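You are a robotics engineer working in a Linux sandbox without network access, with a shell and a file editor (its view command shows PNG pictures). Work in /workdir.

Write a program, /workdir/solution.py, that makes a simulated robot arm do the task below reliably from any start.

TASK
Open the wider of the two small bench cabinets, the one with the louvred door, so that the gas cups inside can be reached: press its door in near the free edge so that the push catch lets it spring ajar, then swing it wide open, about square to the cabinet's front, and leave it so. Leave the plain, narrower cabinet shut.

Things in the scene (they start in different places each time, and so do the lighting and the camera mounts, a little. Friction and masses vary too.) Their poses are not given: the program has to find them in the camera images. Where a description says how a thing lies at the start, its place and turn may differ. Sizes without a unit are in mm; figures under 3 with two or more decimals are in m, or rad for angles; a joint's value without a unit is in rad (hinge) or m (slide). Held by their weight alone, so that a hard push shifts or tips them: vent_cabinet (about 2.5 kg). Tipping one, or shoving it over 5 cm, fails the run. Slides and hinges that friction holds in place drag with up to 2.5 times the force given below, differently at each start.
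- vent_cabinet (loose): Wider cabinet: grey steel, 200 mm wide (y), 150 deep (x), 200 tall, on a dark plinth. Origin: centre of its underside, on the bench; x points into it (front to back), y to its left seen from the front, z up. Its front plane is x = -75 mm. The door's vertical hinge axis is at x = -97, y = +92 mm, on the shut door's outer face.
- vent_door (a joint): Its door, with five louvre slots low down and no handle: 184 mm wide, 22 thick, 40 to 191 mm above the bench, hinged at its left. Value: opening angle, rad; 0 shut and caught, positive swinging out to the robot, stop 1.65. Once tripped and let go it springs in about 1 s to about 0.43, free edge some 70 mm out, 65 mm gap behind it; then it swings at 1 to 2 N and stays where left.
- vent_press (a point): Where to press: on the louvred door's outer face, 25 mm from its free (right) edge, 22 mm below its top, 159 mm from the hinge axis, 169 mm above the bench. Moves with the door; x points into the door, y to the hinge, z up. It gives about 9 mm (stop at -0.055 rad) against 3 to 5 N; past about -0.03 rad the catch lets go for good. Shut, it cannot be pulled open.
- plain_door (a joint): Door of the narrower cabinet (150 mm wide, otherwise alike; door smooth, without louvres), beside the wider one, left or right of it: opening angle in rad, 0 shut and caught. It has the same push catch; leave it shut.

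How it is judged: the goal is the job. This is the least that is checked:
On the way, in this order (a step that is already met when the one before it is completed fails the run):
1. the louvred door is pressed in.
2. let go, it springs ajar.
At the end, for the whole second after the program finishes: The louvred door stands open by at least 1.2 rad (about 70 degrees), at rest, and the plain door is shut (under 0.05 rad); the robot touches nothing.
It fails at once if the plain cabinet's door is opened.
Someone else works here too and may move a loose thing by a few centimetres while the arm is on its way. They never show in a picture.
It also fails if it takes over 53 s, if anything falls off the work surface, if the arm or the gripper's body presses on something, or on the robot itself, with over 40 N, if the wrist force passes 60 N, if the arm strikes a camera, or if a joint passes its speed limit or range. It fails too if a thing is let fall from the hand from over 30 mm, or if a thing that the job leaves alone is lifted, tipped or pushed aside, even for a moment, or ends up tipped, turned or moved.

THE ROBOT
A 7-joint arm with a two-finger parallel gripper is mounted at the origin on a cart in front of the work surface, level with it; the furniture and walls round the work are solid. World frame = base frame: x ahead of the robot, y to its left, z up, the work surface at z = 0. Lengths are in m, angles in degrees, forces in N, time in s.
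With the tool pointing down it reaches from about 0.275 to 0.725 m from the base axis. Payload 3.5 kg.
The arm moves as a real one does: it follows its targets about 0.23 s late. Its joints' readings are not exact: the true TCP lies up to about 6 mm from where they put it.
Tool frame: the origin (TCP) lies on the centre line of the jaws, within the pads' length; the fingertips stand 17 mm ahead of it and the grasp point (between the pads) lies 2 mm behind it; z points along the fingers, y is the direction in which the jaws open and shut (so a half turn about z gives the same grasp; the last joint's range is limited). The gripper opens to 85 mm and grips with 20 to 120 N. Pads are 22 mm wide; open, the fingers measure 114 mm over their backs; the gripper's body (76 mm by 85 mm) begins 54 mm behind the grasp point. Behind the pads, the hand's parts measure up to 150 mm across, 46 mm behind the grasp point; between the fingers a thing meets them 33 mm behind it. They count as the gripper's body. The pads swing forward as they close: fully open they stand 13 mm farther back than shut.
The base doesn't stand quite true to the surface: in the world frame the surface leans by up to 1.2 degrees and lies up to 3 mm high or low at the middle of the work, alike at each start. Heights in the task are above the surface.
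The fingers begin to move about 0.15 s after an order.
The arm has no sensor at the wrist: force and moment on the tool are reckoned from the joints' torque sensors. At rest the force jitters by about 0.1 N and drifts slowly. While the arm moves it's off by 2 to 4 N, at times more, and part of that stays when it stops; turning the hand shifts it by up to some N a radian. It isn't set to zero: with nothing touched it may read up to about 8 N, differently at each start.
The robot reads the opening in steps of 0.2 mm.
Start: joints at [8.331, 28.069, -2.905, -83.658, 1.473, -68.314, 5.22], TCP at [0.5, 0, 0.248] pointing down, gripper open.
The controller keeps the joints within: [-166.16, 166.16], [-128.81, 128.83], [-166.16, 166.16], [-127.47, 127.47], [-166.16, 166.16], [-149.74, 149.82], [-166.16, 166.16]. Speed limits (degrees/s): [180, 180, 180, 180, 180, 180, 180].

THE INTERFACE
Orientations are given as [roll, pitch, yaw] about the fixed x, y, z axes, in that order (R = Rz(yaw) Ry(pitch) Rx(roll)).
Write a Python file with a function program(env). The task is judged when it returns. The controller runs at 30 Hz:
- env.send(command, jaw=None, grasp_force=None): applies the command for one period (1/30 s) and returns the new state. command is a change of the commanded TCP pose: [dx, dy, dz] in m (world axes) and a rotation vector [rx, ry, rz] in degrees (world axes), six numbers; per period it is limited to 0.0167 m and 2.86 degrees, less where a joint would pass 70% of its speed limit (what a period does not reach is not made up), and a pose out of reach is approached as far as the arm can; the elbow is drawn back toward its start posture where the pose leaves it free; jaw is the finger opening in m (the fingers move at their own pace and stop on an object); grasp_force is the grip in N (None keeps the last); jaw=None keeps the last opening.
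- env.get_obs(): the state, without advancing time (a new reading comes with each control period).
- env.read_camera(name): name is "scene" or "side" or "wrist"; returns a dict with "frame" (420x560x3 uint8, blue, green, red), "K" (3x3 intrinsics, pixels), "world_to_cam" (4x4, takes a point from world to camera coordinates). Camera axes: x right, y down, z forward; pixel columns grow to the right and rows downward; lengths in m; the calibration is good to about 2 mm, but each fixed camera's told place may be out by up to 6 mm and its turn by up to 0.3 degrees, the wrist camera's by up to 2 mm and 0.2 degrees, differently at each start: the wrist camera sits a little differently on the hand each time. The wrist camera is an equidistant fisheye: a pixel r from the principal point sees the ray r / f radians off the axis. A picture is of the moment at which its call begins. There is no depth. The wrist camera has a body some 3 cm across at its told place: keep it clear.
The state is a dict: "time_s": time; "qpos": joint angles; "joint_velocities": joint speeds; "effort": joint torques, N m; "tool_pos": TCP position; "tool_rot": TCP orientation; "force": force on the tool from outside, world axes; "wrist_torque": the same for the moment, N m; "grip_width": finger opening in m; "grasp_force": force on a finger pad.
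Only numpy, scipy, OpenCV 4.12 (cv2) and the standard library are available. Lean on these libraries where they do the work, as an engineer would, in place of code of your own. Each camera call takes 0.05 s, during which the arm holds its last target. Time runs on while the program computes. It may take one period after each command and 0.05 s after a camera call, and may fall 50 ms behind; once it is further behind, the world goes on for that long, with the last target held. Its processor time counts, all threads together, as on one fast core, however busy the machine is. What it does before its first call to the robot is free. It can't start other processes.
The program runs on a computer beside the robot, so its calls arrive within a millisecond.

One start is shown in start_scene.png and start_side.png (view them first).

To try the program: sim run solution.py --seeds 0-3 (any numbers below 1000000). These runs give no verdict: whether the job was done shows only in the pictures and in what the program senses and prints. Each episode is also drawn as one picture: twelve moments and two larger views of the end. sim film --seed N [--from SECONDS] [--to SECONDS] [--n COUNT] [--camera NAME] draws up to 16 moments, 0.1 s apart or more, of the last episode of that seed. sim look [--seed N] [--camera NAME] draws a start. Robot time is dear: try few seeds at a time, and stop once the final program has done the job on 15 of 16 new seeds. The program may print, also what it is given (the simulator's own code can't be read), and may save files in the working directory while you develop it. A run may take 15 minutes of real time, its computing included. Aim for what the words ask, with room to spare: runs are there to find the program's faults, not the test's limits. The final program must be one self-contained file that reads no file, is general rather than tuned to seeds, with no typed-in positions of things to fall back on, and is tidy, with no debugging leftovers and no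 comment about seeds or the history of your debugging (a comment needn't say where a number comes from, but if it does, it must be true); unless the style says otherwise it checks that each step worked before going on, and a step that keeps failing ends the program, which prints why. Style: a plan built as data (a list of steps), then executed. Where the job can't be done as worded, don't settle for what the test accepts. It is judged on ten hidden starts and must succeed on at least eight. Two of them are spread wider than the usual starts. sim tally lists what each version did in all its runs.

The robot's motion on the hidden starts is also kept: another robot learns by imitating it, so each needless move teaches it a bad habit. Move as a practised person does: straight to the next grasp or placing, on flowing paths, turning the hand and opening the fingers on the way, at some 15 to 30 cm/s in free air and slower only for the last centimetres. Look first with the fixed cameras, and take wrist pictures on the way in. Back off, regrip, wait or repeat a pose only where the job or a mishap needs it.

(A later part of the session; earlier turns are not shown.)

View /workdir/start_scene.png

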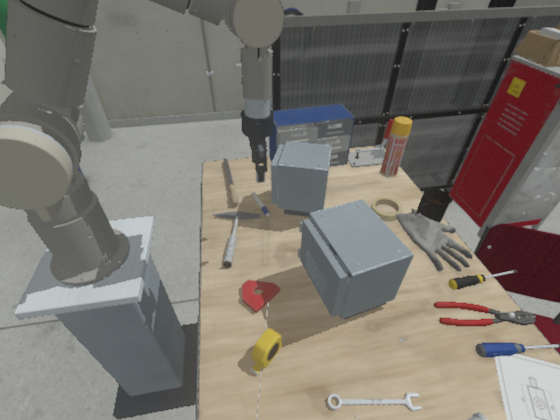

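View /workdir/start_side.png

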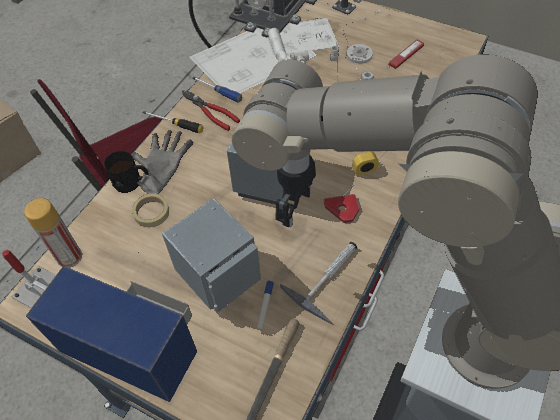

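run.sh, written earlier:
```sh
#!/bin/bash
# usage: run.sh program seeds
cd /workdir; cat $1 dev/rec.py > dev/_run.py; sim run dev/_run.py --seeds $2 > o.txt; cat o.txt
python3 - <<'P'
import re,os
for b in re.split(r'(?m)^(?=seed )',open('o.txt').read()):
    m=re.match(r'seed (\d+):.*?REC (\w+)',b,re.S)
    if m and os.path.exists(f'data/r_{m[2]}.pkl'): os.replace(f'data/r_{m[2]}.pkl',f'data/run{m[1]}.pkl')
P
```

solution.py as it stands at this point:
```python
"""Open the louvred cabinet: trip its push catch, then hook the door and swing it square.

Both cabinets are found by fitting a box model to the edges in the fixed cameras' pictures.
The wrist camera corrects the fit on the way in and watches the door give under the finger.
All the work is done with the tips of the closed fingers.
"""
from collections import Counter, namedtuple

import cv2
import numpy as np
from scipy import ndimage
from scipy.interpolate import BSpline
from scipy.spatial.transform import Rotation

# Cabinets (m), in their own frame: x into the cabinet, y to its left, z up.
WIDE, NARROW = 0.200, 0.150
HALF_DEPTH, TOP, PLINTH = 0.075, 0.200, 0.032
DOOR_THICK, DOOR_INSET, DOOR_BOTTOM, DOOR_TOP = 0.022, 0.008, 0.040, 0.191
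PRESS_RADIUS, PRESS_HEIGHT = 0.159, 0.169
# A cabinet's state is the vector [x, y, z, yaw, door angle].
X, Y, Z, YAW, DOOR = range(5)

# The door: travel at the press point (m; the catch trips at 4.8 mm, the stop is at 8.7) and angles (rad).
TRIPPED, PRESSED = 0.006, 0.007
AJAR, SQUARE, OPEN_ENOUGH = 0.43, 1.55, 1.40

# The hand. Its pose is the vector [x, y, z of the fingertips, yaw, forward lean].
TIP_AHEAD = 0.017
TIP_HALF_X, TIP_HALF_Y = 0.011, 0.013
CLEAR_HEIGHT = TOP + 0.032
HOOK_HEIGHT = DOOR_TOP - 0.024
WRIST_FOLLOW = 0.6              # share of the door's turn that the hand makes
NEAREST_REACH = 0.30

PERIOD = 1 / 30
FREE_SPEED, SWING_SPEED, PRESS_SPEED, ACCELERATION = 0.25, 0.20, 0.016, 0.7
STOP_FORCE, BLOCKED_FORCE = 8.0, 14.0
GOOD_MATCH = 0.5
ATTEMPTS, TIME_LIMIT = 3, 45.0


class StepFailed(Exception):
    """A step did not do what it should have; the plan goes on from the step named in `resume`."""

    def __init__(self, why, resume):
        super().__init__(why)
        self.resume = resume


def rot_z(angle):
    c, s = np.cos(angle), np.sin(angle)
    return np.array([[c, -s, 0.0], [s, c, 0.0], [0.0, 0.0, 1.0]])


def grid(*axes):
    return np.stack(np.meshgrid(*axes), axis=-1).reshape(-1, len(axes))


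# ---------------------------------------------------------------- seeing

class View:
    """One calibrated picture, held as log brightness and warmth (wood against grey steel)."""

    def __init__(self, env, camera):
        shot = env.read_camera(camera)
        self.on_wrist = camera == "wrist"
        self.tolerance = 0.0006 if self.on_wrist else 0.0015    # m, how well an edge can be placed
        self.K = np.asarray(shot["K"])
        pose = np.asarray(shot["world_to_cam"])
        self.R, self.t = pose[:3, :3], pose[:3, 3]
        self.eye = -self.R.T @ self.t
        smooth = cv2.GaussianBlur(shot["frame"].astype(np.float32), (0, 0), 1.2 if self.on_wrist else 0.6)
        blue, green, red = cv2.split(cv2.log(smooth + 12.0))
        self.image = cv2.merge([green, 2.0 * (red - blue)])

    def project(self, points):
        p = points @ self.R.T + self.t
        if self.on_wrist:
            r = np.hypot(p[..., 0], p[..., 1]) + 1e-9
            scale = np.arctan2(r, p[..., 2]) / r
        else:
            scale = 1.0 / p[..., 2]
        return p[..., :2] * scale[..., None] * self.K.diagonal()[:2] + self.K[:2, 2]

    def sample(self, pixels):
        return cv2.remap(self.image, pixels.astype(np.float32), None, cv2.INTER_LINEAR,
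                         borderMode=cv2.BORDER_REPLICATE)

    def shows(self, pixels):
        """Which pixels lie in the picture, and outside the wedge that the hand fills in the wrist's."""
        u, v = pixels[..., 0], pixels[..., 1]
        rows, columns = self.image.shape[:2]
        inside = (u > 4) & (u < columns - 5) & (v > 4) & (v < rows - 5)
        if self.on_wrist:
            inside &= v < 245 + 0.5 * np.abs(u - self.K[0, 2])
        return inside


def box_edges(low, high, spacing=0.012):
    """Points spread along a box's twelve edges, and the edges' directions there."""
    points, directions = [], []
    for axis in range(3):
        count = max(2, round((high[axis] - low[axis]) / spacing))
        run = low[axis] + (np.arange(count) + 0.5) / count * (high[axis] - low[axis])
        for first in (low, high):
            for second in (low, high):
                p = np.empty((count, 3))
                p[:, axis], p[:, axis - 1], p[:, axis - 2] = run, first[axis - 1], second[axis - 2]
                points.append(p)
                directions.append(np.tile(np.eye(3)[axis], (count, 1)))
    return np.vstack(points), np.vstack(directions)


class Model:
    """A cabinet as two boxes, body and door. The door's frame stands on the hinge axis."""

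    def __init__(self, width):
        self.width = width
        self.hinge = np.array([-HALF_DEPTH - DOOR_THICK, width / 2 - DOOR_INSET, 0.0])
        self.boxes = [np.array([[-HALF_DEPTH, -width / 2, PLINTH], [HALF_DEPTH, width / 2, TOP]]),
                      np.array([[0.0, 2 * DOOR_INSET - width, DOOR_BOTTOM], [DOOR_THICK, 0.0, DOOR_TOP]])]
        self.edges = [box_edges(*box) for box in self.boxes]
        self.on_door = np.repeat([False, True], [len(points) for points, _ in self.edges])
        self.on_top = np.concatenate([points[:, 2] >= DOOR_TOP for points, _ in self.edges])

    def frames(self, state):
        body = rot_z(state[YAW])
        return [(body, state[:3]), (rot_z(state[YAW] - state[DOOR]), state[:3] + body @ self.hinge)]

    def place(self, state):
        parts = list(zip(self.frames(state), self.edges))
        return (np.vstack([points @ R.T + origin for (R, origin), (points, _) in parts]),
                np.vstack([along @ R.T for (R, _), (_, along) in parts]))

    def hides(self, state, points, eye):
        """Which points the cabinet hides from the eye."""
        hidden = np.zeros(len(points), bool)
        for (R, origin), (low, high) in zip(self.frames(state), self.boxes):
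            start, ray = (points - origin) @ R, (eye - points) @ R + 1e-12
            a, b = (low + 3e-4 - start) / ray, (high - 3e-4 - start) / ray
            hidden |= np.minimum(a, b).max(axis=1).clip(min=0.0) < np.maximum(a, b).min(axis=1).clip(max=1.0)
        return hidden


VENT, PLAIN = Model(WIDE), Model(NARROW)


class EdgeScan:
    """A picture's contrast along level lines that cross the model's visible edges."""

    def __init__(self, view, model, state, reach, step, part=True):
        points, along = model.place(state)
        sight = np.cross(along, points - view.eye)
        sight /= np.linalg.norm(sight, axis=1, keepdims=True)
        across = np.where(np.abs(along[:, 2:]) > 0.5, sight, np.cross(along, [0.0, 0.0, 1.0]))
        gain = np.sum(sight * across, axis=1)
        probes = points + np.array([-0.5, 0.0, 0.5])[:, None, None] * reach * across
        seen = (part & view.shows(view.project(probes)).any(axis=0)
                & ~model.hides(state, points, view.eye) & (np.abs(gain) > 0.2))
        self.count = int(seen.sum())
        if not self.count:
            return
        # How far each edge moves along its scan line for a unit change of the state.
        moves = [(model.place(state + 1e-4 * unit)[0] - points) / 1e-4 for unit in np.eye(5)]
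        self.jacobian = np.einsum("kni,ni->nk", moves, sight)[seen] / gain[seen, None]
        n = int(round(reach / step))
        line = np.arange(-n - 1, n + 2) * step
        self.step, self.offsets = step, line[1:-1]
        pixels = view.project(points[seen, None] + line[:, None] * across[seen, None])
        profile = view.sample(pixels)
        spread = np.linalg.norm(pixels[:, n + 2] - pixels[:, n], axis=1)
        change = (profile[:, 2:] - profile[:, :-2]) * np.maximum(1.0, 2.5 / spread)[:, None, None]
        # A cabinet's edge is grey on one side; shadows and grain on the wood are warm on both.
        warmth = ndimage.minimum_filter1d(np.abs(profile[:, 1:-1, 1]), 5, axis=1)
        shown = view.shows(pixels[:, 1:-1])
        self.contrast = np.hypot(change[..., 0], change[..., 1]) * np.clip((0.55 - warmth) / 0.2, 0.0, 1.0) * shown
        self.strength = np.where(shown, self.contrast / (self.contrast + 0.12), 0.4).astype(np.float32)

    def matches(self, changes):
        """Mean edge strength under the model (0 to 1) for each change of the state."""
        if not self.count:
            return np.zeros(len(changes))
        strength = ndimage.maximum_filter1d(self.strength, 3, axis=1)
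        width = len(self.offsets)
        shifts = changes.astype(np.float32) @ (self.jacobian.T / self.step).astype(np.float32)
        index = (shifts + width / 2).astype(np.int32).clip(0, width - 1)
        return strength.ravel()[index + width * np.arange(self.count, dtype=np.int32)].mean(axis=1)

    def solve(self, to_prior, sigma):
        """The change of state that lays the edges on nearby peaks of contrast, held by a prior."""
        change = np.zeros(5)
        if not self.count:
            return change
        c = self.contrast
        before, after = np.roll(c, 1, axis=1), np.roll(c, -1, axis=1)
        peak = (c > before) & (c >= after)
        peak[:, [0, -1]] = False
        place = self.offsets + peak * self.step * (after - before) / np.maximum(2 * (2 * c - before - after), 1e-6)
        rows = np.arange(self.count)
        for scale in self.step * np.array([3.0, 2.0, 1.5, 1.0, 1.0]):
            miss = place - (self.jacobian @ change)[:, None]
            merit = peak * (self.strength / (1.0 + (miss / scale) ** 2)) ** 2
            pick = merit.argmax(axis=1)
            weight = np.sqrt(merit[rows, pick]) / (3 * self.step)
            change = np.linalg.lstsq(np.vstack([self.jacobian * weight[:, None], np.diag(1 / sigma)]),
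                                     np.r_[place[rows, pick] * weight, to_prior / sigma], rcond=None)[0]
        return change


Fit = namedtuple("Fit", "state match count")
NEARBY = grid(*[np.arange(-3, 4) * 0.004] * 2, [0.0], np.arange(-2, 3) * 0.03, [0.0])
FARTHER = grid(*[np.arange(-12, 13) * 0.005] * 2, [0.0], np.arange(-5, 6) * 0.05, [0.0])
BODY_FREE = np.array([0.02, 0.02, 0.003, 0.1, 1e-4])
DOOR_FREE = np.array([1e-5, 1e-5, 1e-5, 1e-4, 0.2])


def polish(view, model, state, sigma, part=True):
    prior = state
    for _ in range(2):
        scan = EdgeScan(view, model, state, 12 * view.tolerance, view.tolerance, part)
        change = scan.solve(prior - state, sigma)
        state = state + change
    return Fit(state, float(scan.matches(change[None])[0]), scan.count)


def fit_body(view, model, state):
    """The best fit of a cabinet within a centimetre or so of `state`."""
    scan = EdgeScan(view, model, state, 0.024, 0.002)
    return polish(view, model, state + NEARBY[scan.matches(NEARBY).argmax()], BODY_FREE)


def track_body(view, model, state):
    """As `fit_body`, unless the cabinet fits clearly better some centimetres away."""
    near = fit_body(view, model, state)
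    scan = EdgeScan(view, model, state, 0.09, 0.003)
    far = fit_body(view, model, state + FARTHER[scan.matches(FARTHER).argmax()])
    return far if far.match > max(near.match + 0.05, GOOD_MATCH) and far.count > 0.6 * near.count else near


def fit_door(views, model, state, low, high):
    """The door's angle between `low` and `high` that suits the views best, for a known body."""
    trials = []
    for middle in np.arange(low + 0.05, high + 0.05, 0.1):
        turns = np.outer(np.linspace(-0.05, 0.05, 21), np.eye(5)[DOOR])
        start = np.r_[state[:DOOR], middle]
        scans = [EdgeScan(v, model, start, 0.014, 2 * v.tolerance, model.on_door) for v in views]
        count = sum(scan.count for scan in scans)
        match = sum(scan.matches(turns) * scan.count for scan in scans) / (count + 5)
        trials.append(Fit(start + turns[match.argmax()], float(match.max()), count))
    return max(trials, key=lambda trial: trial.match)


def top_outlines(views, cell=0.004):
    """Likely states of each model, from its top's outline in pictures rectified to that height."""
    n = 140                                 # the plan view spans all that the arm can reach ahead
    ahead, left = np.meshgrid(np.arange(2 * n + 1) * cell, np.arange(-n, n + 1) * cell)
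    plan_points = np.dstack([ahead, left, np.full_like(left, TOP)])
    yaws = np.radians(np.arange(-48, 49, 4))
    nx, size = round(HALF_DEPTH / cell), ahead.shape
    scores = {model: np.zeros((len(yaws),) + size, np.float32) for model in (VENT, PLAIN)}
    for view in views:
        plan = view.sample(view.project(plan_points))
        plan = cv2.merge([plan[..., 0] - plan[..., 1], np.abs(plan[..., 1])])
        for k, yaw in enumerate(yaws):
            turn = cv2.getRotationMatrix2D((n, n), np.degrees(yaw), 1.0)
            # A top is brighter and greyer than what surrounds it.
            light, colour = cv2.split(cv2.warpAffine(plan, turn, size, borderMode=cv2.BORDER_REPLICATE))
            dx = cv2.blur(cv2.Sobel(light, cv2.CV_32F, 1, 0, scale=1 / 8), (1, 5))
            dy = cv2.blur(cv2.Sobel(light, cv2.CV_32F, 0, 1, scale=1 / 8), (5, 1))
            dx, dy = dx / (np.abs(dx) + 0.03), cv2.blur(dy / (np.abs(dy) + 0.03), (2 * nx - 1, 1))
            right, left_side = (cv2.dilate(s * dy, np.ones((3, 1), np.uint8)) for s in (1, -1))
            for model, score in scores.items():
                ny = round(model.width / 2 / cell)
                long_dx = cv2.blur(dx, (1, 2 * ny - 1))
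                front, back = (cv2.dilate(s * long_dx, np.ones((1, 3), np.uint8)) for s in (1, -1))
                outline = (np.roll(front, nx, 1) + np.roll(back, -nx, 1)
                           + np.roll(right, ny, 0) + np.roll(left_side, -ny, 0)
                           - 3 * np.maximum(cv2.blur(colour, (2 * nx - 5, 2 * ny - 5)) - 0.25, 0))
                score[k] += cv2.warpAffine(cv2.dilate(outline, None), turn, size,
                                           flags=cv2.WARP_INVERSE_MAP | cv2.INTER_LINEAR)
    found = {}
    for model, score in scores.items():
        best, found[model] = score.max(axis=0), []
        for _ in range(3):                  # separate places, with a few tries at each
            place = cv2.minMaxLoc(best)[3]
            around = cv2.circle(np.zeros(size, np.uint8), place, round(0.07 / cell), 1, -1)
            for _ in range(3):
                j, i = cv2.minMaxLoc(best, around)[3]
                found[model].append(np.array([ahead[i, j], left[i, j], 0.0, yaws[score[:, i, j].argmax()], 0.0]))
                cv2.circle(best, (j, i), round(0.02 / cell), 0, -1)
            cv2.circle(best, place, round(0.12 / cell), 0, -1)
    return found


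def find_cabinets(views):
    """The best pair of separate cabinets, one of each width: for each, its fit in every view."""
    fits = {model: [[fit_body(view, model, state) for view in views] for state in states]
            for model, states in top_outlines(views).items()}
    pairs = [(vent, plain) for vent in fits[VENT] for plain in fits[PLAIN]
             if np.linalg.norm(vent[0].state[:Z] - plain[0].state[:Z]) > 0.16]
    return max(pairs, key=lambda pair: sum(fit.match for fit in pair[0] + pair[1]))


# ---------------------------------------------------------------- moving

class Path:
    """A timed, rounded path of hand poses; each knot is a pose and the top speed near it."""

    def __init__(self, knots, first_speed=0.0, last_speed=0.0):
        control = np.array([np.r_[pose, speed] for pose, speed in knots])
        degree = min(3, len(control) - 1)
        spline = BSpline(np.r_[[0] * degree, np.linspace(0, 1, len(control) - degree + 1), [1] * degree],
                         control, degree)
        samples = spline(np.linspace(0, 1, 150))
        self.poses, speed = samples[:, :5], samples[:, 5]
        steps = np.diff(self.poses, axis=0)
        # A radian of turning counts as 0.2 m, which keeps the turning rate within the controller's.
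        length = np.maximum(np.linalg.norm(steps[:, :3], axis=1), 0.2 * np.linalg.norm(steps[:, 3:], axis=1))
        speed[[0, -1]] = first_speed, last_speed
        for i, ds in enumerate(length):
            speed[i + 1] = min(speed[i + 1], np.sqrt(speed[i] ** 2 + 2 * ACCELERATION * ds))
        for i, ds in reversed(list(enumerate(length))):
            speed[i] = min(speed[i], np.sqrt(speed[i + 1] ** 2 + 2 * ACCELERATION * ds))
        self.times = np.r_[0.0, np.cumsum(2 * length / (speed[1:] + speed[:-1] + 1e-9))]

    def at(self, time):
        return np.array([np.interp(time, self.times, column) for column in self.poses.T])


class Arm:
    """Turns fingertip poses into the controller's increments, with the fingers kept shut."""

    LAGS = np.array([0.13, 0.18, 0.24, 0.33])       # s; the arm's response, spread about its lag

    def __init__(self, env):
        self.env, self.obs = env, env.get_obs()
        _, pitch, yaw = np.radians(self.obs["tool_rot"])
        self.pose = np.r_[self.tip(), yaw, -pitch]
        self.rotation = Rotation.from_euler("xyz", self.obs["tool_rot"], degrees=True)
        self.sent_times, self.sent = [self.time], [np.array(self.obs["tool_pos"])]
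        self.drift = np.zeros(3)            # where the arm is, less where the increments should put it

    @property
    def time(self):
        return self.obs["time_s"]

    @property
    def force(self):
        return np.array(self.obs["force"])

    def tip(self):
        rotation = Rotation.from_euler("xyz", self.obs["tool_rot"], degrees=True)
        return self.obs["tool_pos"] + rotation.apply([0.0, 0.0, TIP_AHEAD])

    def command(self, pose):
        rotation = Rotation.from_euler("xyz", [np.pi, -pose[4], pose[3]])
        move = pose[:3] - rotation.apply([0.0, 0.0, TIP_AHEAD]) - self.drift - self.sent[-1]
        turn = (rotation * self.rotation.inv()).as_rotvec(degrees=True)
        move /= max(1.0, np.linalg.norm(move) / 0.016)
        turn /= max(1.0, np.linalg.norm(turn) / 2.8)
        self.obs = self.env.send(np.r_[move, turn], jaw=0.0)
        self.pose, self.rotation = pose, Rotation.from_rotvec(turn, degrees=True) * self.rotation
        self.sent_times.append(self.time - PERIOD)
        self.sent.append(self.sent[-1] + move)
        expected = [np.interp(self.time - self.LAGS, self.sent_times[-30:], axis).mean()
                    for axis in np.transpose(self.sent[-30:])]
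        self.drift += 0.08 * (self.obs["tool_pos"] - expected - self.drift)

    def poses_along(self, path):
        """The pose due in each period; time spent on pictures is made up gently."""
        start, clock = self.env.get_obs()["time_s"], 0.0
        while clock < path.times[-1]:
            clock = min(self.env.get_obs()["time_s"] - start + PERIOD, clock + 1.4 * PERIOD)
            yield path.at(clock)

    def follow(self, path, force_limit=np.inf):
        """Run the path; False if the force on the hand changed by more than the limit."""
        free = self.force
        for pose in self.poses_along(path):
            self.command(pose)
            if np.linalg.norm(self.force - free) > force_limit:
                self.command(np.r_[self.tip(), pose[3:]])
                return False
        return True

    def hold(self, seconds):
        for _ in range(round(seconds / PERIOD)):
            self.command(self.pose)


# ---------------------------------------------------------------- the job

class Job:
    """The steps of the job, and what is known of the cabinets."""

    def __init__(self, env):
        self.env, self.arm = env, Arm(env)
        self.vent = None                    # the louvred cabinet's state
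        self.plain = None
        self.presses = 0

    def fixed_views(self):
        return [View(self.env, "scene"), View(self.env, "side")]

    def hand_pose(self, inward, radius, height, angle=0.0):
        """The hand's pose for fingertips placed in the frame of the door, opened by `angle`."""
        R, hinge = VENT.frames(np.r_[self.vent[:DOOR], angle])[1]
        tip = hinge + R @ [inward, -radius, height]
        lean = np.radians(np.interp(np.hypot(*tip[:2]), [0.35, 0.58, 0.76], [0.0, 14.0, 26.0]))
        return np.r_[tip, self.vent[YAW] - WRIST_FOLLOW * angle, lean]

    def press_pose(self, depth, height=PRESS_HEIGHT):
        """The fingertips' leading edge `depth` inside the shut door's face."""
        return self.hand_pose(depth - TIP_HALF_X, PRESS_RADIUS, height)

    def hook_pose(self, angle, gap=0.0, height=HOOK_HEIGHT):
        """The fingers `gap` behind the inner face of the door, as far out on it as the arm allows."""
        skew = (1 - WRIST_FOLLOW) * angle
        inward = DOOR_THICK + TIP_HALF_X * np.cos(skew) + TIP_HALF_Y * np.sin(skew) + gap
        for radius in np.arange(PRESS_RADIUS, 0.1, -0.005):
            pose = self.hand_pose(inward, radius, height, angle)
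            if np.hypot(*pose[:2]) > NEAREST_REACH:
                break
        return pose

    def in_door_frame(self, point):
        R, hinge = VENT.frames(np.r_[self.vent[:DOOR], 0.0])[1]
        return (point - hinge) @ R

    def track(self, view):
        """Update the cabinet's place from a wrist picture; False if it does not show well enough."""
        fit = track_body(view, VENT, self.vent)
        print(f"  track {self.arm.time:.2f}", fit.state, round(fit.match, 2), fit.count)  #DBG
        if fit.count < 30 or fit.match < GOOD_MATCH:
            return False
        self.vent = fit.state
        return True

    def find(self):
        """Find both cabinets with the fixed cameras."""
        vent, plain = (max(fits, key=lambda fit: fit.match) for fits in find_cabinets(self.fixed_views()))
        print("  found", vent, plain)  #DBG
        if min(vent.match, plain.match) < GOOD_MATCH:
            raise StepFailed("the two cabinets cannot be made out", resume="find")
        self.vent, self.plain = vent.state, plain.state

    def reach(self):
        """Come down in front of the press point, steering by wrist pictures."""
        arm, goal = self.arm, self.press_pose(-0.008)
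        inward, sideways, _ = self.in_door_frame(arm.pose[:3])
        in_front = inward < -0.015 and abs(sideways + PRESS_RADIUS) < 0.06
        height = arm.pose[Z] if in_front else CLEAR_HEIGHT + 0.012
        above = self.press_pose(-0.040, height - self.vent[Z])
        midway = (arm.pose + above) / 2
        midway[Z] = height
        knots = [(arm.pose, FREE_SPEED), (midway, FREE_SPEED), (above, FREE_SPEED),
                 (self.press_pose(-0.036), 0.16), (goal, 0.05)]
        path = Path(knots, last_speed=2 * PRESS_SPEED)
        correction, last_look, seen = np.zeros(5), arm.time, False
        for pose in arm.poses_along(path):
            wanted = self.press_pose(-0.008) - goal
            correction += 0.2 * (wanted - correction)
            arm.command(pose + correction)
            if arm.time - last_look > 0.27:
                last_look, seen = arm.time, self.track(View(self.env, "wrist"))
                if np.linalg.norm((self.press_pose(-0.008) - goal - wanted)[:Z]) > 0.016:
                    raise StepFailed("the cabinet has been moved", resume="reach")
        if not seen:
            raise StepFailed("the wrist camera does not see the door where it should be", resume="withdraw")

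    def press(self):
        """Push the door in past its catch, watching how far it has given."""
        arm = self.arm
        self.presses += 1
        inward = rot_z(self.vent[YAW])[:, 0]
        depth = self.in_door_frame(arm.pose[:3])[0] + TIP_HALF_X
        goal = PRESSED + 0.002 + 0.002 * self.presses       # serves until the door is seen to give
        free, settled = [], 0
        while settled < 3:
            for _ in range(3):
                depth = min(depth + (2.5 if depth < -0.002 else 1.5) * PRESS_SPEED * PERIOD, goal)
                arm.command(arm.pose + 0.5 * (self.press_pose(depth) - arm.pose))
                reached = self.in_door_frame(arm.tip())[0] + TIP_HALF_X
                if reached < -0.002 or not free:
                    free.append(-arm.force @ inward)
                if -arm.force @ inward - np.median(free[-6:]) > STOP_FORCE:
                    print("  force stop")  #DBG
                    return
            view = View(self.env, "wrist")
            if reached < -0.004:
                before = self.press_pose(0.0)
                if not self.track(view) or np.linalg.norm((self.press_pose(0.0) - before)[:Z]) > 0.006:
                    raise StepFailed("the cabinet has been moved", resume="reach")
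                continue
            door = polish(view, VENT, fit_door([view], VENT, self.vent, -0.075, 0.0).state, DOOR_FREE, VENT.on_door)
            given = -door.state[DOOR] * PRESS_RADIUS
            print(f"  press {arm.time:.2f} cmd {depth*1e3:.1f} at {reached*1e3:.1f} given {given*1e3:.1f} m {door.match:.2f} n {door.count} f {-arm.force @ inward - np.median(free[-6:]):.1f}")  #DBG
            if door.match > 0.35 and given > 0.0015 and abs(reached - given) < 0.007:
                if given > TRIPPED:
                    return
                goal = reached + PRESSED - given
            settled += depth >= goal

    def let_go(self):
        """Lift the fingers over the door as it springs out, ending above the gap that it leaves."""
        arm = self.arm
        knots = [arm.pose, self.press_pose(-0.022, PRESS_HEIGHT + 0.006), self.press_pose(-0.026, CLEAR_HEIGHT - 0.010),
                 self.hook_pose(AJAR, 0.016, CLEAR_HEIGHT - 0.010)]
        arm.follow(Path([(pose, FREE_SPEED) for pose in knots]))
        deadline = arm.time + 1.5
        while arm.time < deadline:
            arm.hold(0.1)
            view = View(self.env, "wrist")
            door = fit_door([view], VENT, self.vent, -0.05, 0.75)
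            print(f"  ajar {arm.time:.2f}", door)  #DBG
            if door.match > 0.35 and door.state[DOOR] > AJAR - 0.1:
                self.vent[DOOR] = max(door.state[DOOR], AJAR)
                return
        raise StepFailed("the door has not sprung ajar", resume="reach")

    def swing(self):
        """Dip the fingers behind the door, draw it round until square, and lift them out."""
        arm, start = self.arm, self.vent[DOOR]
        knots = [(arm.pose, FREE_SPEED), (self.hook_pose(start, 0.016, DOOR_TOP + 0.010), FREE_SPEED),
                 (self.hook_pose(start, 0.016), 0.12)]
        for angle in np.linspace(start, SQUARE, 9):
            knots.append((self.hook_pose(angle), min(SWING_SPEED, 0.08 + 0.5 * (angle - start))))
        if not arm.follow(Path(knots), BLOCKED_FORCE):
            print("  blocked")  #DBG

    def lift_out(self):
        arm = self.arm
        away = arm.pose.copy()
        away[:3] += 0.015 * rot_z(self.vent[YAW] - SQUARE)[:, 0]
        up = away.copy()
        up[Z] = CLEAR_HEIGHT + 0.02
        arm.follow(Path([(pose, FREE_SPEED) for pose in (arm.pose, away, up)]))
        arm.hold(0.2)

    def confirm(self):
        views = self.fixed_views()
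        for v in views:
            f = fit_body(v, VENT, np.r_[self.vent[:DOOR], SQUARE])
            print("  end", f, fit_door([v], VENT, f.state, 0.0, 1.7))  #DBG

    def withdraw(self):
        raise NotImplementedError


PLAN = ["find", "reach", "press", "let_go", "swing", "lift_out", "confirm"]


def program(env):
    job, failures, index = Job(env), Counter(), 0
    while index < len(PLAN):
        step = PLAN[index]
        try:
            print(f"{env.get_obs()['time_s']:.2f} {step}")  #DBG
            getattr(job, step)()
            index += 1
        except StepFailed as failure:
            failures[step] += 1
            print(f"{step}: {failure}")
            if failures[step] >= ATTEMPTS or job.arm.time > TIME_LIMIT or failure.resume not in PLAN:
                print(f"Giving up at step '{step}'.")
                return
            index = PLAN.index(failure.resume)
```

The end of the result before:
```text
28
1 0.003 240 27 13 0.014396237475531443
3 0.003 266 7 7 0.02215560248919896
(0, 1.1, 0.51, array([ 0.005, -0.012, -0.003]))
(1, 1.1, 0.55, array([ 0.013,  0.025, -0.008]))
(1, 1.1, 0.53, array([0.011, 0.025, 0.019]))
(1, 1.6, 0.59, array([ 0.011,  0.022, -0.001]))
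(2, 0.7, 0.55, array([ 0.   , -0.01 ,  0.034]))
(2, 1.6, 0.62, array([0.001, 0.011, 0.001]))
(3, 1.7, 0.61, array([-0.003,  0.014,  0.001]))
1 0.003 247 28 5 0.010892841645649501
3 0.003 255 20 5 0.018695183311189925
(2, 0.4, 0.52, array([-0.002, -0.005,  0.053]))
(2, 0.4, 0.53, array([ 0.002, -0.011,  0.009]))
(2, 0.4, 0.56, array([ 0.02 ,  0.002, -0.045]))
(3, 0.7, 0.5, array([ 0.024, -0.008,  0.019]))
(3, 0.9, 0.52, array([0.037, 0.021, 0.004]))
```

```bash
cd /workdir; python3 - <<'E'
s=open('solution.py').read()
a=s.index("def track_body"); b=s.index("def fit_door")
s=s[:a]+'''def track_body(view, model, state):
    """As `fit_body`, unless the cabinet fits clearly better some centimetres away."""
    near, rivals = fit_body(view, model, state), []
    for part in (True, model.on_top):
        matches = EdgeScan(view, model, state, 0.09, 0.003, part).matches(FARTHER)
        for _ in range(2):
            change = FARTHER[matches.argmax()]
            rivals.append(fit_body(view, model, state + change))
            matches[np.linalg.norm((FARTHER - change) * [1, 1, 0, 0.12, 0], axis=1) < 0.02] = 0.0
    far = max(rivals, key=lambda fit: fit.match * (fit.count >= FEWEST_POINTS))
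    return fit_body(view, model, far.state) if far.match > near.match + 0.04 else near


'''+s[b:]
a=s.index("def find_cabinets"); b=s.index("# ---------------------------------------------------------------- moving")
s=s[:a]+'''def find_cabinets(views, door_angle):
    """The best pair of separate cabinets, one of each width, each as fitted in its clearest view.

    Also returns that pair's lead over any that takes another place for the wide one.
    """
    fits = {}
    for model, states in top_outlines(views).items():
        angle = door_angle if model is VENT else 0.0
        fits[model] = [[fit_body(view, model, np.r_[state[:DOOR], angle]) for view in views] for state in states]
    pairs = sorted(((sum(fit.match for fit in vent + plain), best_of(vent), best_of(plain))
                    for vent in fits[VENT] for plain in fits[PLAIN] if distance(vent[0], plain[0]) > 0.16),
                   key=lambda pair: -pair[0])
    total, vent, plain = pairs[0]
    return vent, plain, total - max((pair[0] for pair in pairs if distance(pair[1], vent) > 0.1), default=0.0)


'''+s[b:]
s=s.replace('''def polish(''','''def best_of(fits):
    return max(fits, key=lambda fit: fit.match)


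def distance(first, second):
    return np.linalg.norm(first.state[:Z] - second.state[:Z])


def polish(''')
s=s.replace("return max(trials, key=lambda trial: trial.match)","return best_of(trials)")
s=s.replace("[0.13, 0.18, 0.24, 0.33]","[0.17, 0.20, 0.25, 0.39]")
a=s.index("# The door: travel"); b=s.index("def rot_z")
s=s[:a]+'''# The door's travel at the press point (m): its catch trips at 4.8 mm and its stop is at 8.7 mm.
TRIPPED, PRESSED = 0.0058, 0.0070
# The door's angles (rad). From ROOM_BEHIND on, the fingers can come down behind it.
SHUT, ROOM_BEHIND, AJAR, OPEN_ENOUGH, SQUARE = 0.1, 0.32, 0.43, 1.40, 1.55

# The hand. Its pose is the vector [x, y, z of the fingertips, yaw, forward lean].
TIP_AHEAD = 0.017
TIP_HALF_X, TIP_HALF_Y = 0.011, 0.013
CLEAR_HEIGHT, HOVER_HEIGHT, HOOK_HEIGHT = TOP + 0.035, TOP + 0.022, DOOR_TOP - 0.024
HOOK_GAP = 0.020                # between the fingers and the door as they come down behind it
WRIST_FOLLOW = 0.6              # share of the door's turn that the hand makes
NEAREST_REACH = 0.30

PERIOD = 1 / 30
FREE_SPEED, SWING_SPEED, CREEP_SPEED, PRESS_SPEED = 0.25, 0.20, 0.04, 0.024
ACCELERATION = 0.9
STOP_FORCE, BLOCKED_FORCE = 8.0, 13.0

# How well a model must match a picture's edges (0 to 1), and on how many points.
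BODY_MATCH, DOOR_MATCH, CLEAR_LEAD, FEWEST_POINTS = 0.55, 0.40, 0.08, 30
ATTEMPTS, TIME_LIMIT = 3, 45.0


class StepFailed(Exception):
    """A step's check showed that it did not do what it should have."""


'''+s[b:]
a=s.index("    def follow(self"); b=s.index("    def hold(")
s=s[:a]+'''    def follow(self, path):
        for pose in self.poses_along(path):
            self.command(pose)

    def stop_if_blocked(self, free_force):
        """Stop where the arm is and fail, if the force on it has strayed far from `free_force`."""
        if np.linalg.norm(self.force - free_force) > BLOCKED_FORCE:
            self.command(np.r_[self.tip(), self.pose[3:]])
            raise StepFailed("the hand has met something in its way")

'''+s[b:]
a=s.index("class Job:")
s=s[:a]+'''class Job:
    """The steps of the job, and what is known of the cabinets."""

    def __init__(self, env):
        self.env, self.arm = env, Arm(env)
        self.vent, self.plain = np.zeros(5), np.zeros(5)
        self.presses = 0

    def hand_pose(self, inward, radius, height, angle=0.0):
        """The hand's pose for fingertips placed in the frame of the door, opened by `angle`.

        The hand leans so that the tips lead, and more so the farther out it has to reach.
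        """
        R, hinge = VENT.frames(np.r_[self.vent[:DOOR], angle])[1]
        tip = hinge + R @ [inward, -radius, height]
        lean = np.radians(np.interp(np.hypot(*tip[:Z]), [0.35, 0.58, 0.76], [0.0, 14.0, 26.0]))
        return np.r_[tip, self.vent[YAW] - WRIST_FOLLOW * angle, lean]

    def press_pose(self, depth, height=PRESS_HEIGHT):
        """The fingertips' leading edge `depth` inside the shut door's face."""
        return self.hand_pose(depth - TIP_HALF_X, PRESS_RADIUS, height)

    def hook_pose(self, angle, gap=0.0, height=HOOK_HEIGHT):
        """The fingers `gap` behind the door's inner face, as far from the hinge as the arm allows."""
        skew = (1 - WRIST_FOLLOW) * angle
        inward = DOOR_THICK + TIP_HALF_X * np.cos(skew) + TIP_HALF_Y * np.sin(skew) + gap
        for radius in np.arange(PRESS_RADIUS, 0.1, -0.005):
            pose = self.hand_pose(inward, radius, height, angle)
            if np.hypot(*pose[:Z]) > NEAREST_REACH:
                break
        return pose

    def depth_of(self, tip):
        """How far the fingertips' leading edge lies inside the shut door's face."""
        return (tip - self.press_pose(0.0)[:3]) @ rot_z(self.vent[YAW])[:, X]

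    def track(self, view):
        """Update the cabinet's place from a wrist picture.

        Returns how far that shifted the press point, or infinity if the cabinet does not show well.
        """
        fit, before = track_body(view, VENT, self.vent), self.press_pose(0.0)
        print(f"  track {self.arm.time:.2f}", fit.state, round(fit.match, 2), fit.count)  #DBG
        if fit.count < FEWEST_POINTS or fit.match < BODY_MATCH:
            return np.inf
        self.vent = fit.state
        return np.linalg.norm((self.press_pose(0.0) - before)[:Z])

    def read_door(self, views, model, state):
        """A door's angle by the fixed cameras, each with its own fit of the cabinet's body."""
        return best_of([fit_door([view], model, fit_body(view, model, state).state, -0.05, 1.7) for view in views])

    def find(self):
        """Find both cabinets with the fixed cameras, lifting the hand first if it is among them."""
        arm = self.arm
        if arm.pose[Z] < TOP + 0.015:
            lifted = np.r_[arm.pose[:Z], CLEAR_HEIGHT, arm.pose[3:]]
            arm.follow(Path([(arm.pose, FREE_SPEED), (lifted, FREE_SPEED)]))
            arm.hold(0.5)
        views = [View(self.env, "scene"), View(self.env, "side")]
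        vent, plain, lead = find_cabinets(views, self.vent[DOOR])
        print("  found", vent.state, round(vent.match, 2), plain.state, round(plain.match, 2), round(lead, 2))  #DBG
        if min(vent.match, plain.match) < BODY_MATCH or lead < CLEAR_LEAD:
            raise StepFailed("the wide cabinet cannot be told from the narrow one")
        self.vent, self.plain = vent.state, plain.state
        if self.presses:
            angle = self.read_door(views, VENT, self.vent).state[DOOR]
            self.vent[DOOR] = angle if angle > SHUT else 0.0

    def reach(self):
        """Pass over the cabinets and come down before the press point, steering by wrist pictures."""
        arm, goal = self.arm, self.press_pose(-0.010)
        nearly_there = np.linalg.norm((arm.pose - goal)[:Z]) < 0.08 and self.depth_of(arm.pose[:3]) < -0.015
        height = arm.pose[Z] if nearly_there else CLEAR_HEIGHT + 0.008
        above = self.press_pose(-0.040, height)
        midway = (arm.pose + above) / 2
        midway[Z] = height
        path = Path([(arm.pose, FREE_SPEED), (midway, FREE_SPEED), (above, FREE_SPEED),
                     (self.press_pose(-0.036), 0.16), (goal, 0.05)], last_speed=CREEP_SPEED)
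        correction, free_force, last_look = np.zeros(5), arm.force, arm.time
        for pose in arm.poses_along(path):
            correction += 0.2 * (self.press_pose(-0.010) - goal - correction)
            arm.command(pose + correction)
            arm.stop_if_blocked(free_force)
            if arm.time - last_look > 0.27:
                last_look = arm.time
                self.track(View(self.env, "wrist"))
        # Go on only once a picture from close by agrees with where the hand is heading.
        for _ in range(4):
            if self.track(View(self.env, "wrist")) < 0.006 and np.linalg.norm(
                    (arm.pose - self.press_pose(-0.010))[:Z]) < 0.010:
                return
            for _ in range(6):
                arm.command(arm.pose + 0.25 * (self.press_pose(-0.016) - arm.pose))
        raise StepFailed("the wrist camera does not see the door where it should be")

    def press(self):
        """Push the door in past its catch, but short of its stop, by watching how far it has given."""
        arm, inward = self.arm, rot_z(self.vent[YAW])[:, X]
        self.presses += 1
        depth = self.depth_of(arm.pose[:3])
        goal = PRESSED + 0.002 * (1 + self.presses)         # serves until the door is seen to give
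        free_forces, looks_at_goal = [arm.force], 0
        while looks_at_goal < 3:
            for _ in range(3):
                depth = min(depth + (CREEP_SPEED if depth < -0.002 else PRESS_SPEED) * PERIOD, goal)
                arm.command(arm.pose + 0.5 * (self.press_pose(depth) - arm.pose))
                reached = self.depth_of(arm.tip())
                if (np.median(free_forces[-6:], axis=0) - arm.force) @ inward > STOP_FORCE:
                    print("  force stop")  #DBG
                    return                                  # the door is against its stop
                if reached < -0.002:
                    free_forces.append(arm.force)
            view = View(self.env, "wrist")
            if reached < -0.003:
                if self.track(view) > 0.008:
                    raise StepFailed("the cabinet has been moved")
                continue
            door = polish(view, VENT, fit_door([view], VENT, self.vent, -0.075, 0.0).state, DOOR_FREE, VENT.on_door)
            given = -door.state[DOOR] * PRESS_RADIUS
            print(f"  press {arm.time:.2f} cmd {depth*1e3:.1f} at {reached*1e3:.1f} given {given*1e3:.1f} m {door.match:.2f} n {door.count} f {(np.median(free_forces[-6:], axis=0) - arm.force) @ inward:.1f}")  #DBG
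            if door.match > DOOR_MATCH and given > 0.0015 and abs(reached - given) < 0.007:
                extra = 0.001 * (self.presses - 1)
                if given > TRIPPED + extra:
                    return
                goal = reached - given + PRESSED + extra
            looks_at_goal += depth >= goal

    def let_go(self):
        """Lift the fingers over the door as it springs out, to above the gap that it leaves."""
        arm, angle = self.arm, max(self.vent[DOOR], AJAR)
        knots = [arm.pose, self.hook_pose(angle, HOOK_GAP, HOVER_HEIGHT)]
        if arm.pose[Z] < TOP:
            knots[1:1] = self.press_pose(-0.022, PRESS_HEIGHT + 0.006), self.press_pose(-0.026, HOVER_HEIGHT)
        arm.follow(Path([(pose, FREE_SPEED) for pose in knots]))
        deadline = arm.time + 1.5
        while arm.time < deadline:
            arm.hold(2 * PERIOD)
            view = View(self.env, "wrist")
            door = fit_door([view], VENT, self.vent, -0.05, angle + 0.3)
            print(f"  ajar {arm.time:.2f} {door.state[DOOR]:.3f} {door.match:.2f} {door.count}")  #DBG
            if door.match > DOOR_MATCH and door.state[DOOR] > ROOM_BEHIND:
                self.vent[DOOR] = door.state[DOOR]
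                if self.track(view) < 0.015:
                    return
        raise StepFailed("the door is not seen to spring ajar")

    def swing(self):
        """Dip the fingers behind the door, draw it round until square, and lift them out."""
        arm, start = self.arm, max(self.vent[DOOR], AJAR)
        knots = [(arm.pose, FREE_SPEED), (self.hook_pose(start, HOOK_GAP, DOOR_TOP + 0.015), FREE_SPEED),
                 (self.hook_pose(start, HOOK_GAP), 0.12)]
        knots += [(self.hook_pose(angle), min(SWING_SPEED, 0.09 + 0.5 * (angle - start)))
                  for angle in np.linspace(start, SQUARE, 9)]
        free_force = arm.force
        for pose in arm.poses_along(Path(knots)):
            arm.command(pose)
            arm.stop_if_blocked(free_force)
        self.vent[DOOR] = SQUARE
        away = arm.pose + np.r_[0.015 * rot_z(self.vent[YAW] - SQUARE)[:, X], 0.0, 0.0]
        lifted = np.r_[away[:Z], CLEAR_HEIGHT, away[3:]]
        arm.follow(Path([(pose, FREE_SPEED) for pose in (arm.pose, away, lifted)]))

    def confirm(self):
        """Check with the fixed cameras that the one door stands open and the other is shut."""
        views = [View(self.env, "scene"), View(self.env, "side")]
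        vent, plain = self.read_door(views, VENT, self.vent), self.read_door(views, PLAIN, self.plain)
        print("  end", vent, plain)  #DBG
        if vent.match < DOOR_MATCH or vent.state[DOOR] < OPEN_ENOUGH:
            raise StepFailed("the louvred door is not seen to stand wide open")
        if plain.state[DOOR] > SHUT:
            raise StepFailed("the plain door is not seen to be shut")
        print(f"Done: the louvred door stands open at {vent.state[DOOR]:.2f} rad and the plain door is shut.")


# A step is taken only while the louvred door's angle is below its `until`, so that after a
# failure the plan can start again from the top and pick up wherever the door then stands.
Step = namedtuple("Step", "name action until")
PLAN = [
    Step("find the cabinets", Job.find, np.inf),
    Step("reach the press point", Job.reach, SHUT),
    Step("press the door in", Job.press, SHUT),
    Step("let it spring ajar", Job.let_go, OPEN_ENOUGH),
    Step("swing it open", Job.swing, OPEN_ENOUGH),
    Step("confirm", Job.confirm, np.inf),
]


def program(env):
    job, failures = Job(env), Counter()
    while True:
        try:
            for step in PLAN:
                if job.vent[DOOR] < step.until:
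                    print(f"{env.get_obs()['time_s']:.2f} {step.name}")  #DBG
                    step.action(job)
            return
        except StepFailed as why:
            failures[step.name] += 1
            print(f"Step '{step.name}' failed: {why}.")
            if failures[step.name] >= ATTEMPTS or env.get_obs()["time_s"] > TIME_LIMIT:
                print("Giving up.")
                return
'''
open('solution.py','w').write(s)
E
cat > dev/t8.py <<'E'
exec(open('dev/t6.py').read().split('G2=')[0])
rng=np.random.default_rng(0); ok=bad=rej=0;t=time.time();B=[]
for s,tt,v,st in cases:
    for k in range(10):
        a=rng.uniform(0,6.28); d=rng.uniform(.015,.05); p=st+[d*np.cos(a),d*np.sin(a),0,rng.uniform(-.15,.15),0]
        f=track_body(v,VENT,p); e=np.abs(f.state-st)
        if f.match<BODY_MATCH or f.count<30: rej+=1
        elif e[:2].max()<.008 and e[3]<.05: ok+=1
        else: bad+=1;print(s,round(tt,1),round(f.match,2),(f.state-st)[[0,1,3]])
print(ok,rej,bad,(time.time()-t)/len(cases)/10)
E
OMP_NUM_THREADS=1 python3 dev/t8.py; dev/run.sh solution.py 4-9
```

```text
28
275 5 0 0.04852561439786639
seed 4: ran (7.85 s, 0.27 s of it while the program computed)
  peaks (forces smoothed over 0.04 s; joint_speed as a share of its limit): {'wrist_N': 3.76, 'joint_speed': 0.32}
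  printed:
    0.00 find the cabinets
      found [ 0.6756 -0.2434 -0.0002 -0.246  -0.    ] 0.73 [ 0.689   0.1532 -0.0006  0.2506 -0.    ] 0.79 0.38
    0.37 reach the press point
      track 0.40 [ 0.6835 -0.2466 -0.0005 -0.2246 -0.    ] 0.62 68
      track 0.68 [ 0.6828 -0.2472 -0.0007 -0.2316 -0.    ] 0.63 71
      track 0.97 [ 0.6826 -0.2477 -0.001  -0.2364 -0.    ] 0.67 99
      track 1.25 [ 0.6824 -0.2492 -0.0013 -0.2437 -0.    ] 0.77 108
      track 1.53 [ 0.6813 -0.2497 -0.0011 -0.2617 -0.    ] 0.68 105
      track 1.82 [ 0.6812 -0.2492 -0.0008 -0.2554  0.    ] 0.67 109
      track 2.07 [ 0.6812 -0.2485 -0.0007 -0.252   0.    ] 0.75 88
    2.12 press the door in
      track 2.22 [ 0.6815 -0.2498 -0.0011 -0.2605  0.    ] 0.8 87
      track 2.37 [ 0.681  -0.2495 -0.0008 -0.259   0.    ] 0.83 49
      track 2.52 [ 0.6812 -0.2495 -0.0006 -0.2597  0.    ] 0.83 49
      press 2.67 cmd 3.3 at -1.3 given 0.1 m 0.83 n 26 f 0.3
      press 2.82 cmd 5.7 at 1.3 given 0.8 m 0.80 n 26 f 1.7
      press 2.97 cmd 8.1 at 3.3 given 2.3 m 0.80 n 14 f 2.4
      press 3.12 cmd 8.1 at 5.8 given 4.8 m 0.79 n 14 f 2.9
      press 3.27 cmd 8.1 at 7.5 given 6.5 m 0.80 n 13 f 2.1
    3.32 let it spring ajar
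      ajar 4.05 0.275 0.72 50
      ajar 4.17 0.365 0.77 41
      track 4.17 [ 0.682  -0.2491 -0.0011 -0.245   0.365 ] 0.78 116
    4.22 swing it open
    6.45 confirm
      end Fit(state=array([ 0.676 , -0.2432, -0.001 , -0.2477,  1.55  ]), match=0.7653499245643616, count=90) Fit(state=array([ 0.6892,  0.1527, -0.0012,  0.2471, -0.01  ]), match=0.663131833076477, count=78)
    Done: the louvred door stands open at 1.55 rad and the plain door is shut.
    REC 88128e0b
seed 5: ran (7.24 s, 0.33 s of it while the program computed)
  peaks (forces smoothed over 0.04 s; joint_speed as a share of its limit): {'wrist_N': 4.3, 'joint_speed': 0.44}
  printed:
    0.00 find the cabinets
      found [ 0.6618  0.1306 -0.0004 -0.3669 -0.    ] 0.82 [ 0.6232 -0.096  -0.0006 -0.1578 -0.    ] 0.74 0.47
    0.42 reach the press point
      track 0.46 [ 0.669   0.1259 -0.0003 -0.3535  0.    ] 0.71 62
      track 0.74 [ 0.669   0.1261 -0.0002 -0.3509  0.    ] 0.72 62
      track 1.02 [ 0.6686  0.1268 -0.0001 -0.3549  0.    ] 0.76 87
      track 1.31 [ 0.6678  0.1265  0.0001 -0.3512  0.    ] 0.8 66
      track 1.52 [ 0.6672  0.1267  0.0001 -0.3549  0.    ] 0.84 51
    1.57 press the door in
      track 1.68 [ 0.6675  0.1265  0.0003 -0.3542 -0.    ] 0.84 48
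      track 1.82 [ 0.6677  0.1265  0.0004 -0.3552 -0.    ] 0.83 48
      track 1.98 [ 0.6678  0.1264  0.0005 -0.356  -0.    ] 0.79 120
      press 2.12 cmd 3.8 at -0.5 given 0.3 m 0.78 n 15 f 2.1
      press 2.27 cmd 6.2 at 1.9 given 2.7 m 0.80 n 14 f 3.5
      press 2.42 cmd 6.2 at 4.4 given 5.2 m 0.79 n 13 f 3.1
      press 2.58 cmd 6.2 at 5.9 given 6.7 m 0.79 n 13 f 3.2
    2.62 let it spring ajar
      ajar 3.33 0.235 0.77 70
      ajar 3.44 0.280 0.75 62
      ajar 3.56 0.350 0.76 45
      track 3.56 [ 0.6673  0.1258 -0.0008 -0.3428  0.35  ] 0.76 122
    3.61 swing it open
    5.84 confirm
      end Fit(state=array([ 0.6612,  0.124 , -0.0013, -0.345 ,  1.47  ]), match=0.7343416213989258, count=73) Fit(state=array([ 0.6218, -0.0927, -0.0008, -0.1667, -0.035 ]), match=0.7362521290779114, count=78)
    Done: the louvred door stands open at 1.47 rad and the plain door is shut.
    REC 04787a0c
seed 6: ran (7.82 s, 0.27 s of it while the program computed)
  peaks (forces smoothed over 0.04 s; joint_speed as a share of its limit): {'wrist_N': 3.74, 'joint_speed': 0.31}
  printed:
    0.00 find the cabinets
      found [ 0.6063 -0.2093 -0.     -0.0342  0.    ] 0.73 [ 0.6758  0.1637 -0.0003  0.2344 -0.    ] 0.82 0.51
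    0.37 reach the press point
      track 0.40 [ 0.6072 -0.217  -0.0009 -0.0602  0.    ] 0.66 57
      track 0.68 [ 0.6061 -0.2175 -0.0016 -0.0546  0.    ] 0.68 60
      track 0.97 [ 0.6057 -0.2176 -0.0015 -0.054   0.    ] 0.72 68
      track 1.25 [ 0.6064 -0.2162 -0.     -0.0448  0.    ] 0.79 142
      track 1.53 [ 0.6059 -0.2172  0.0011 -0.0476  0.    ] 0.82 70
      track 1.82 [ 0.6059 -0.2169  0.0007 -0.0391  0.    ] 0.77 109
      track 2.07 [ 0.6054 -0.2173  0.0013 -0.0496  0.    ] 0.81 88
    2.12 press the door in
      track 2.22 [ 0.6054 -0.2175  0.0014 -0.0542  0.    ] 0.82 48
      track 2.37 [ 0.6056 -0.217   0.0019 -0.0485  0.    ] 0.84 48
      track 2.52 [ 0.6056 -0.217   0.0022 -0.0498  0.    ] 0.84 51
      press 2.67 cmd 3.9 at -0.3 given -0.3 m 0.80 n 53 f -1.4
      press 2.82 cmd 6.3 at 2.2 given 0.8 m 0.87 n 12 f 1.1
      press 2.97 cmd 8.7 at 4.4 given 2.8 m 0.87 n 12 f 1.0
      press 3.12 cmd 8.6 at 7.1 given 5.5 m 0.83 n 12 f 1.3
      press 3.27 cmd 8.6 at 8.8 given 7.2 m 0.83 n 12 f 0.9
    3.32 let it spring ajar
      ajar 4.05 0.280 0.77 60
      ajar 4.17 0.350 0.77 44
      track 4.17 [ 0.6058 -0.2165  0.0018 -0.0323  0.35  ] 0.78 118
    4.22 swing it open
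    6.42 confirm
      end Fit(state=array([ 0.6062, -0.2091,  0.0013, -0.0243,  1.525 ]), match=0.7889991998672485, count=90) Fit(state=array([ 0.6759,  0.1636, -0.0005,  0.2344, -0.01  ]), match=0.7150238752365112, count=78)
    Done: the louvred door stands open at 1.52 rad and the plain door is shut.
    REC 1be436e6
seed 7: ran (7.07 s, 0.22 s of it while the program computed)
  peaks (forces smoothed over 0.04 s; joint_speed as a share of its limit): {'wrist_N': 2.94, 'joint_speed': 0.41}
  printed:
    0.00 find the cabinets
      found [ 0.6205  0.0985 -0.0005  0.402  -0.    ] 0.76 [ 0.7024 -0.1884 -0.0003  0.1302  0.    ] 0.74 0.42
    0.32 reach the press point
      track 0.35 [ 0.6246  0.0927 -0.0002  0.3836 -0.    ] 0.74 63
      track 0.63 [ 0.6247  0.092  -0.0019  0.3869 -0.    ] 0.77 63
      track 0.92 [ 0.6247  0.092  -0.0018  0.3855 -0.    ] 0.79 66
      track 1.20 [ 0.6244  0.0913 -0.0016  0.3814  0.    ] 0.83 51
      track 1.28 [ 0.6243  0.0916 -0.0013  0.3842  0.    ] 0.85 48
    1.33 press the door in
      track 1.43 [ 0.6244  0.0915 -0.0008  0.383  -0.    ] 0.85 48
      track 1.58 [ 0.6244  0.0916 -0.0004  0.382  -0.    ] 0.84 49
      track 1.73 [ 0.6242  0.0915 -0.0006  0.3824 -0.    ] 0.8 120
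      press 1.88 cmd 3.3 at -0.4 given 0.1 m 0.77 n 18 f -0.9
      press 2.03 cmd 5.7 at 2.1 given 1.0 m 0.86 n 12 f 0.1
      press 2.18 cmd 8.1 at 4.1 given 2.9 m 0.85 n 12 f 1.6
      press 2.33 cmd 8.2 at 6.4 given 5.2 m 0.86 n 11 f 1.5
      press 2.48 cmd 8.2 at 7.9 given 6.8 m 0.85 n 11 f 1.2
    2.53 let it spring ajar
      ajar 3.27 0.280 0.75 61
      ajar 3.38 0.365 0.74 44
      track 3.38 [ 0.6247  0.092  -0.0012  0.4023  0.365 ] 0.77 120
    3.43 swing it open
    5.67 confirm
      end Fit(state=array([ 0.6196,  0.0921, -0.0015,  0.3897,  1.52  ]), match=0.7427439093589783, count=90) Fit(state=array([ 0.7067, -0.1847, -0.0006,  0.142 , -0.01  ]), match=0.6252155900001526, count=78)
    Done: the louvred door stands open at 1.52 rad and the plain door is shut.
    REC b84fb284
seed 8: ran (7.97 s, 0.49 s of it while the program computed)
  peaks (forces smoothed over 0.04 s; joint_speed as a share of its limit): {'wrist_N': 3.91, 'joint_speed': 0.3}
  printed:
    0.00 find the cabinets
      found [ 0.656  -0.1471 -0.0005  0.1667  0.    ] 0.74 [ 0.6972  0.1635 -0.0003 -0.2405 -0.    ] 0.77 0.39
    0.48 reach the press point
      track 0.52 [ 0.655  -0.1507 -0.0004  0.1412  0.    ] 0.68 58
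      track 0.80 [ 0.655  -0.1512 -0.0001  0.1508  0.    ] 0.64 61
      track 1.08 [ 0.6552 -0.1523  0.0003  0.1552  0.    ] 0.75 93
      track 1.37 [ 0.6549 -0.151   0.0006  0.1536  0.    ] 0.8 71
      track 1.65 [ 0.6543 -0.1504 -0.      0.1704  0.    ] 0.73 109
      track 1.93 [ 0.6541 -0.1493 -0.0001  0.161   0.    ] 0.74 94
      track 2.08 [ 0.6542 -0.1494 -0.0003  0.1608  0.    ] 0.73 87
    2.13 press the door in
      track 2.23 [ 0.6543 -0.1499 -0.      0.1537  0.    ] 0.83 50
      track 2.38 [ 0.6544 -0.1496  0.0003  0.1543  0.    ] 0.84 48
      track 2.53 [ 0.6546 -0.1496  0.0008  0.1532  0.    ] 0.83 49
      press 2.68 cmd 3.0 at -0.9 given 0.1 m 0.79 n 27 f 0.9
      press 2.83 cmd 5.4 at 1.8 given 0.1 m 0.80 n 26 f 1.4
      press 2.98 cmd 7.8 at 3.5 given 1.4 m 0.83 n 13 f 2.8
      press 3.13 cmd 10.2 at 5.9 given 3.8 m 0.83 n 13 f 3.0
      press 3.28 cmd 9.1 at 8.4 given 6.4 m 0.83 n 12 f 2.7
    3.33 let it spring ajar
      ajar 4.07 0.265 0.75 58
      ajar 4.18 0.350 0.75 43
      track 4.18 [ 0.6557 -0.1497  0.0006  0.1747  0.35  ] 0.78 115
    4.23 swing it open
    6.47 confirm
      end Fit(state=array([ 0.6522, -0.1568, -0.0002,  0.1695,  1.515 ]), match=0.7438077330589294, count=90) Fit(state=array([ 0.6973,  0.1634, -0.0006, -0.2401, -0.035 ]), match=0.685399055480957, count=78)
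    Done: the louvred door stands open at 1.51 rad and the plain door is shut.
    REC 04ec266b
seed 9: ran (7.72 s, 0.3 s of it while the program computed)
  peaks (forces smoothed over 0.04 s; joint_speed as a share of its limit): {'wrist_N': 3.88, 'joint_speed': 0.31}
  printed:
    0.00 find the cabinets
      found [ 0.6908 -0.1583  0.0006  0.0218  0.    ] 0.79 [ 0.6585  0.2239 -0.0007 -0.0565 -0.    ] 0.75 0.45
    0.40 reach the press point
      track 0.43 [ 0.697  -0.1671  0.0006  0.0296  0.    ] 0.68 88
      track 0.72 [ 0.6972 -0.168   0.0005  0.0278  0.    ] 0.69 91
      track 1.00 [ 0.697  -0.1726  0.0004  0.0161  0.    ] 0.62 116
      track 1.28 [ 0.697  -0.1686  0.0004  0.0175  0.    ] 0.66 106
      track 1.57 [ 0.6968 -0.1682  0.0002  0.0212  0.    ] 0.65 108
      track 1.85 [ 0.6964 -0.1671  0.0005  0.0219  0.    ] 0.66 95
      track 1.97 [ 0.6959 -0.1666  0.0008  0.0288  0.    ] 0.72 88
    2.02 press the door in
      track 2.12 [ 0.6966 -0.1677  0.0008  0.0142  0.    ] 0.76 87
      track 2.27 [ 0.6961 -0.1674  0.0013  0.0168  0.    ] 0.79 50
      track 2.42 [ 0.6961 -0.1674  0.0017  0.0156  0.    ] 0.81 50
      press 2.57 cmd 3.0 at -0.8 given -0.1 m 0.83 n 18 f 0.1
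      press 2.72 cmd 5.4 at 1.8 given 0.5 m 0.79 n 26 f 0.5
      press 2.87 cmd 7.8 at 3.5 given 1.4 m 0.79 n 14 f 1.7
      press 3.02 cmd 10.2 at 5.8 given 3.8 m 0.79 n 14 f 1.5
      press 3.17 cmd 9.0 at 8.4 given 6.4 m 0.79 n 13 f 0.9
    3.22 let it spring ajar
      ajar 3.95 0.275 0.68 49
      ajar 4.07 0.365 0.75 41
      track 4.07 [ 0.6971 -0.1669  0.002   0.0308  0.365 ] 0.79 116
    4.12 swing it open
    6.32 confirm
      end Fit(state=array([ 0.6922, -0.1584,  0.0004,  0.0277,  1.495 ]), match=0.8003208637237549, count=90) Fit(state=array([ 0.6589,  0.2239, -0.0013, -0.0555, -0.01  ]), match=0.6923696994781494, count=78)
    Done: the louvred door stands open at 1.50 rad and the plain door is shut.
    REC 56b4dbc1
seed 4 drawn, picture: /workdir/pics/film_26_4.png
seed 5 drawn, picture: /workdir/pics/film_26_5.png
seed 6 drawn, picture: /workdir/pics/film_26_6.png
seed 7 drawn, picture: /workdir/pics/film_26_7.png
seed 8 drawn, picture: /workdir/pics/film_26_8.png
seed 9 drawn, picture: /workdir/pics/film_26_9.png
6 run
```

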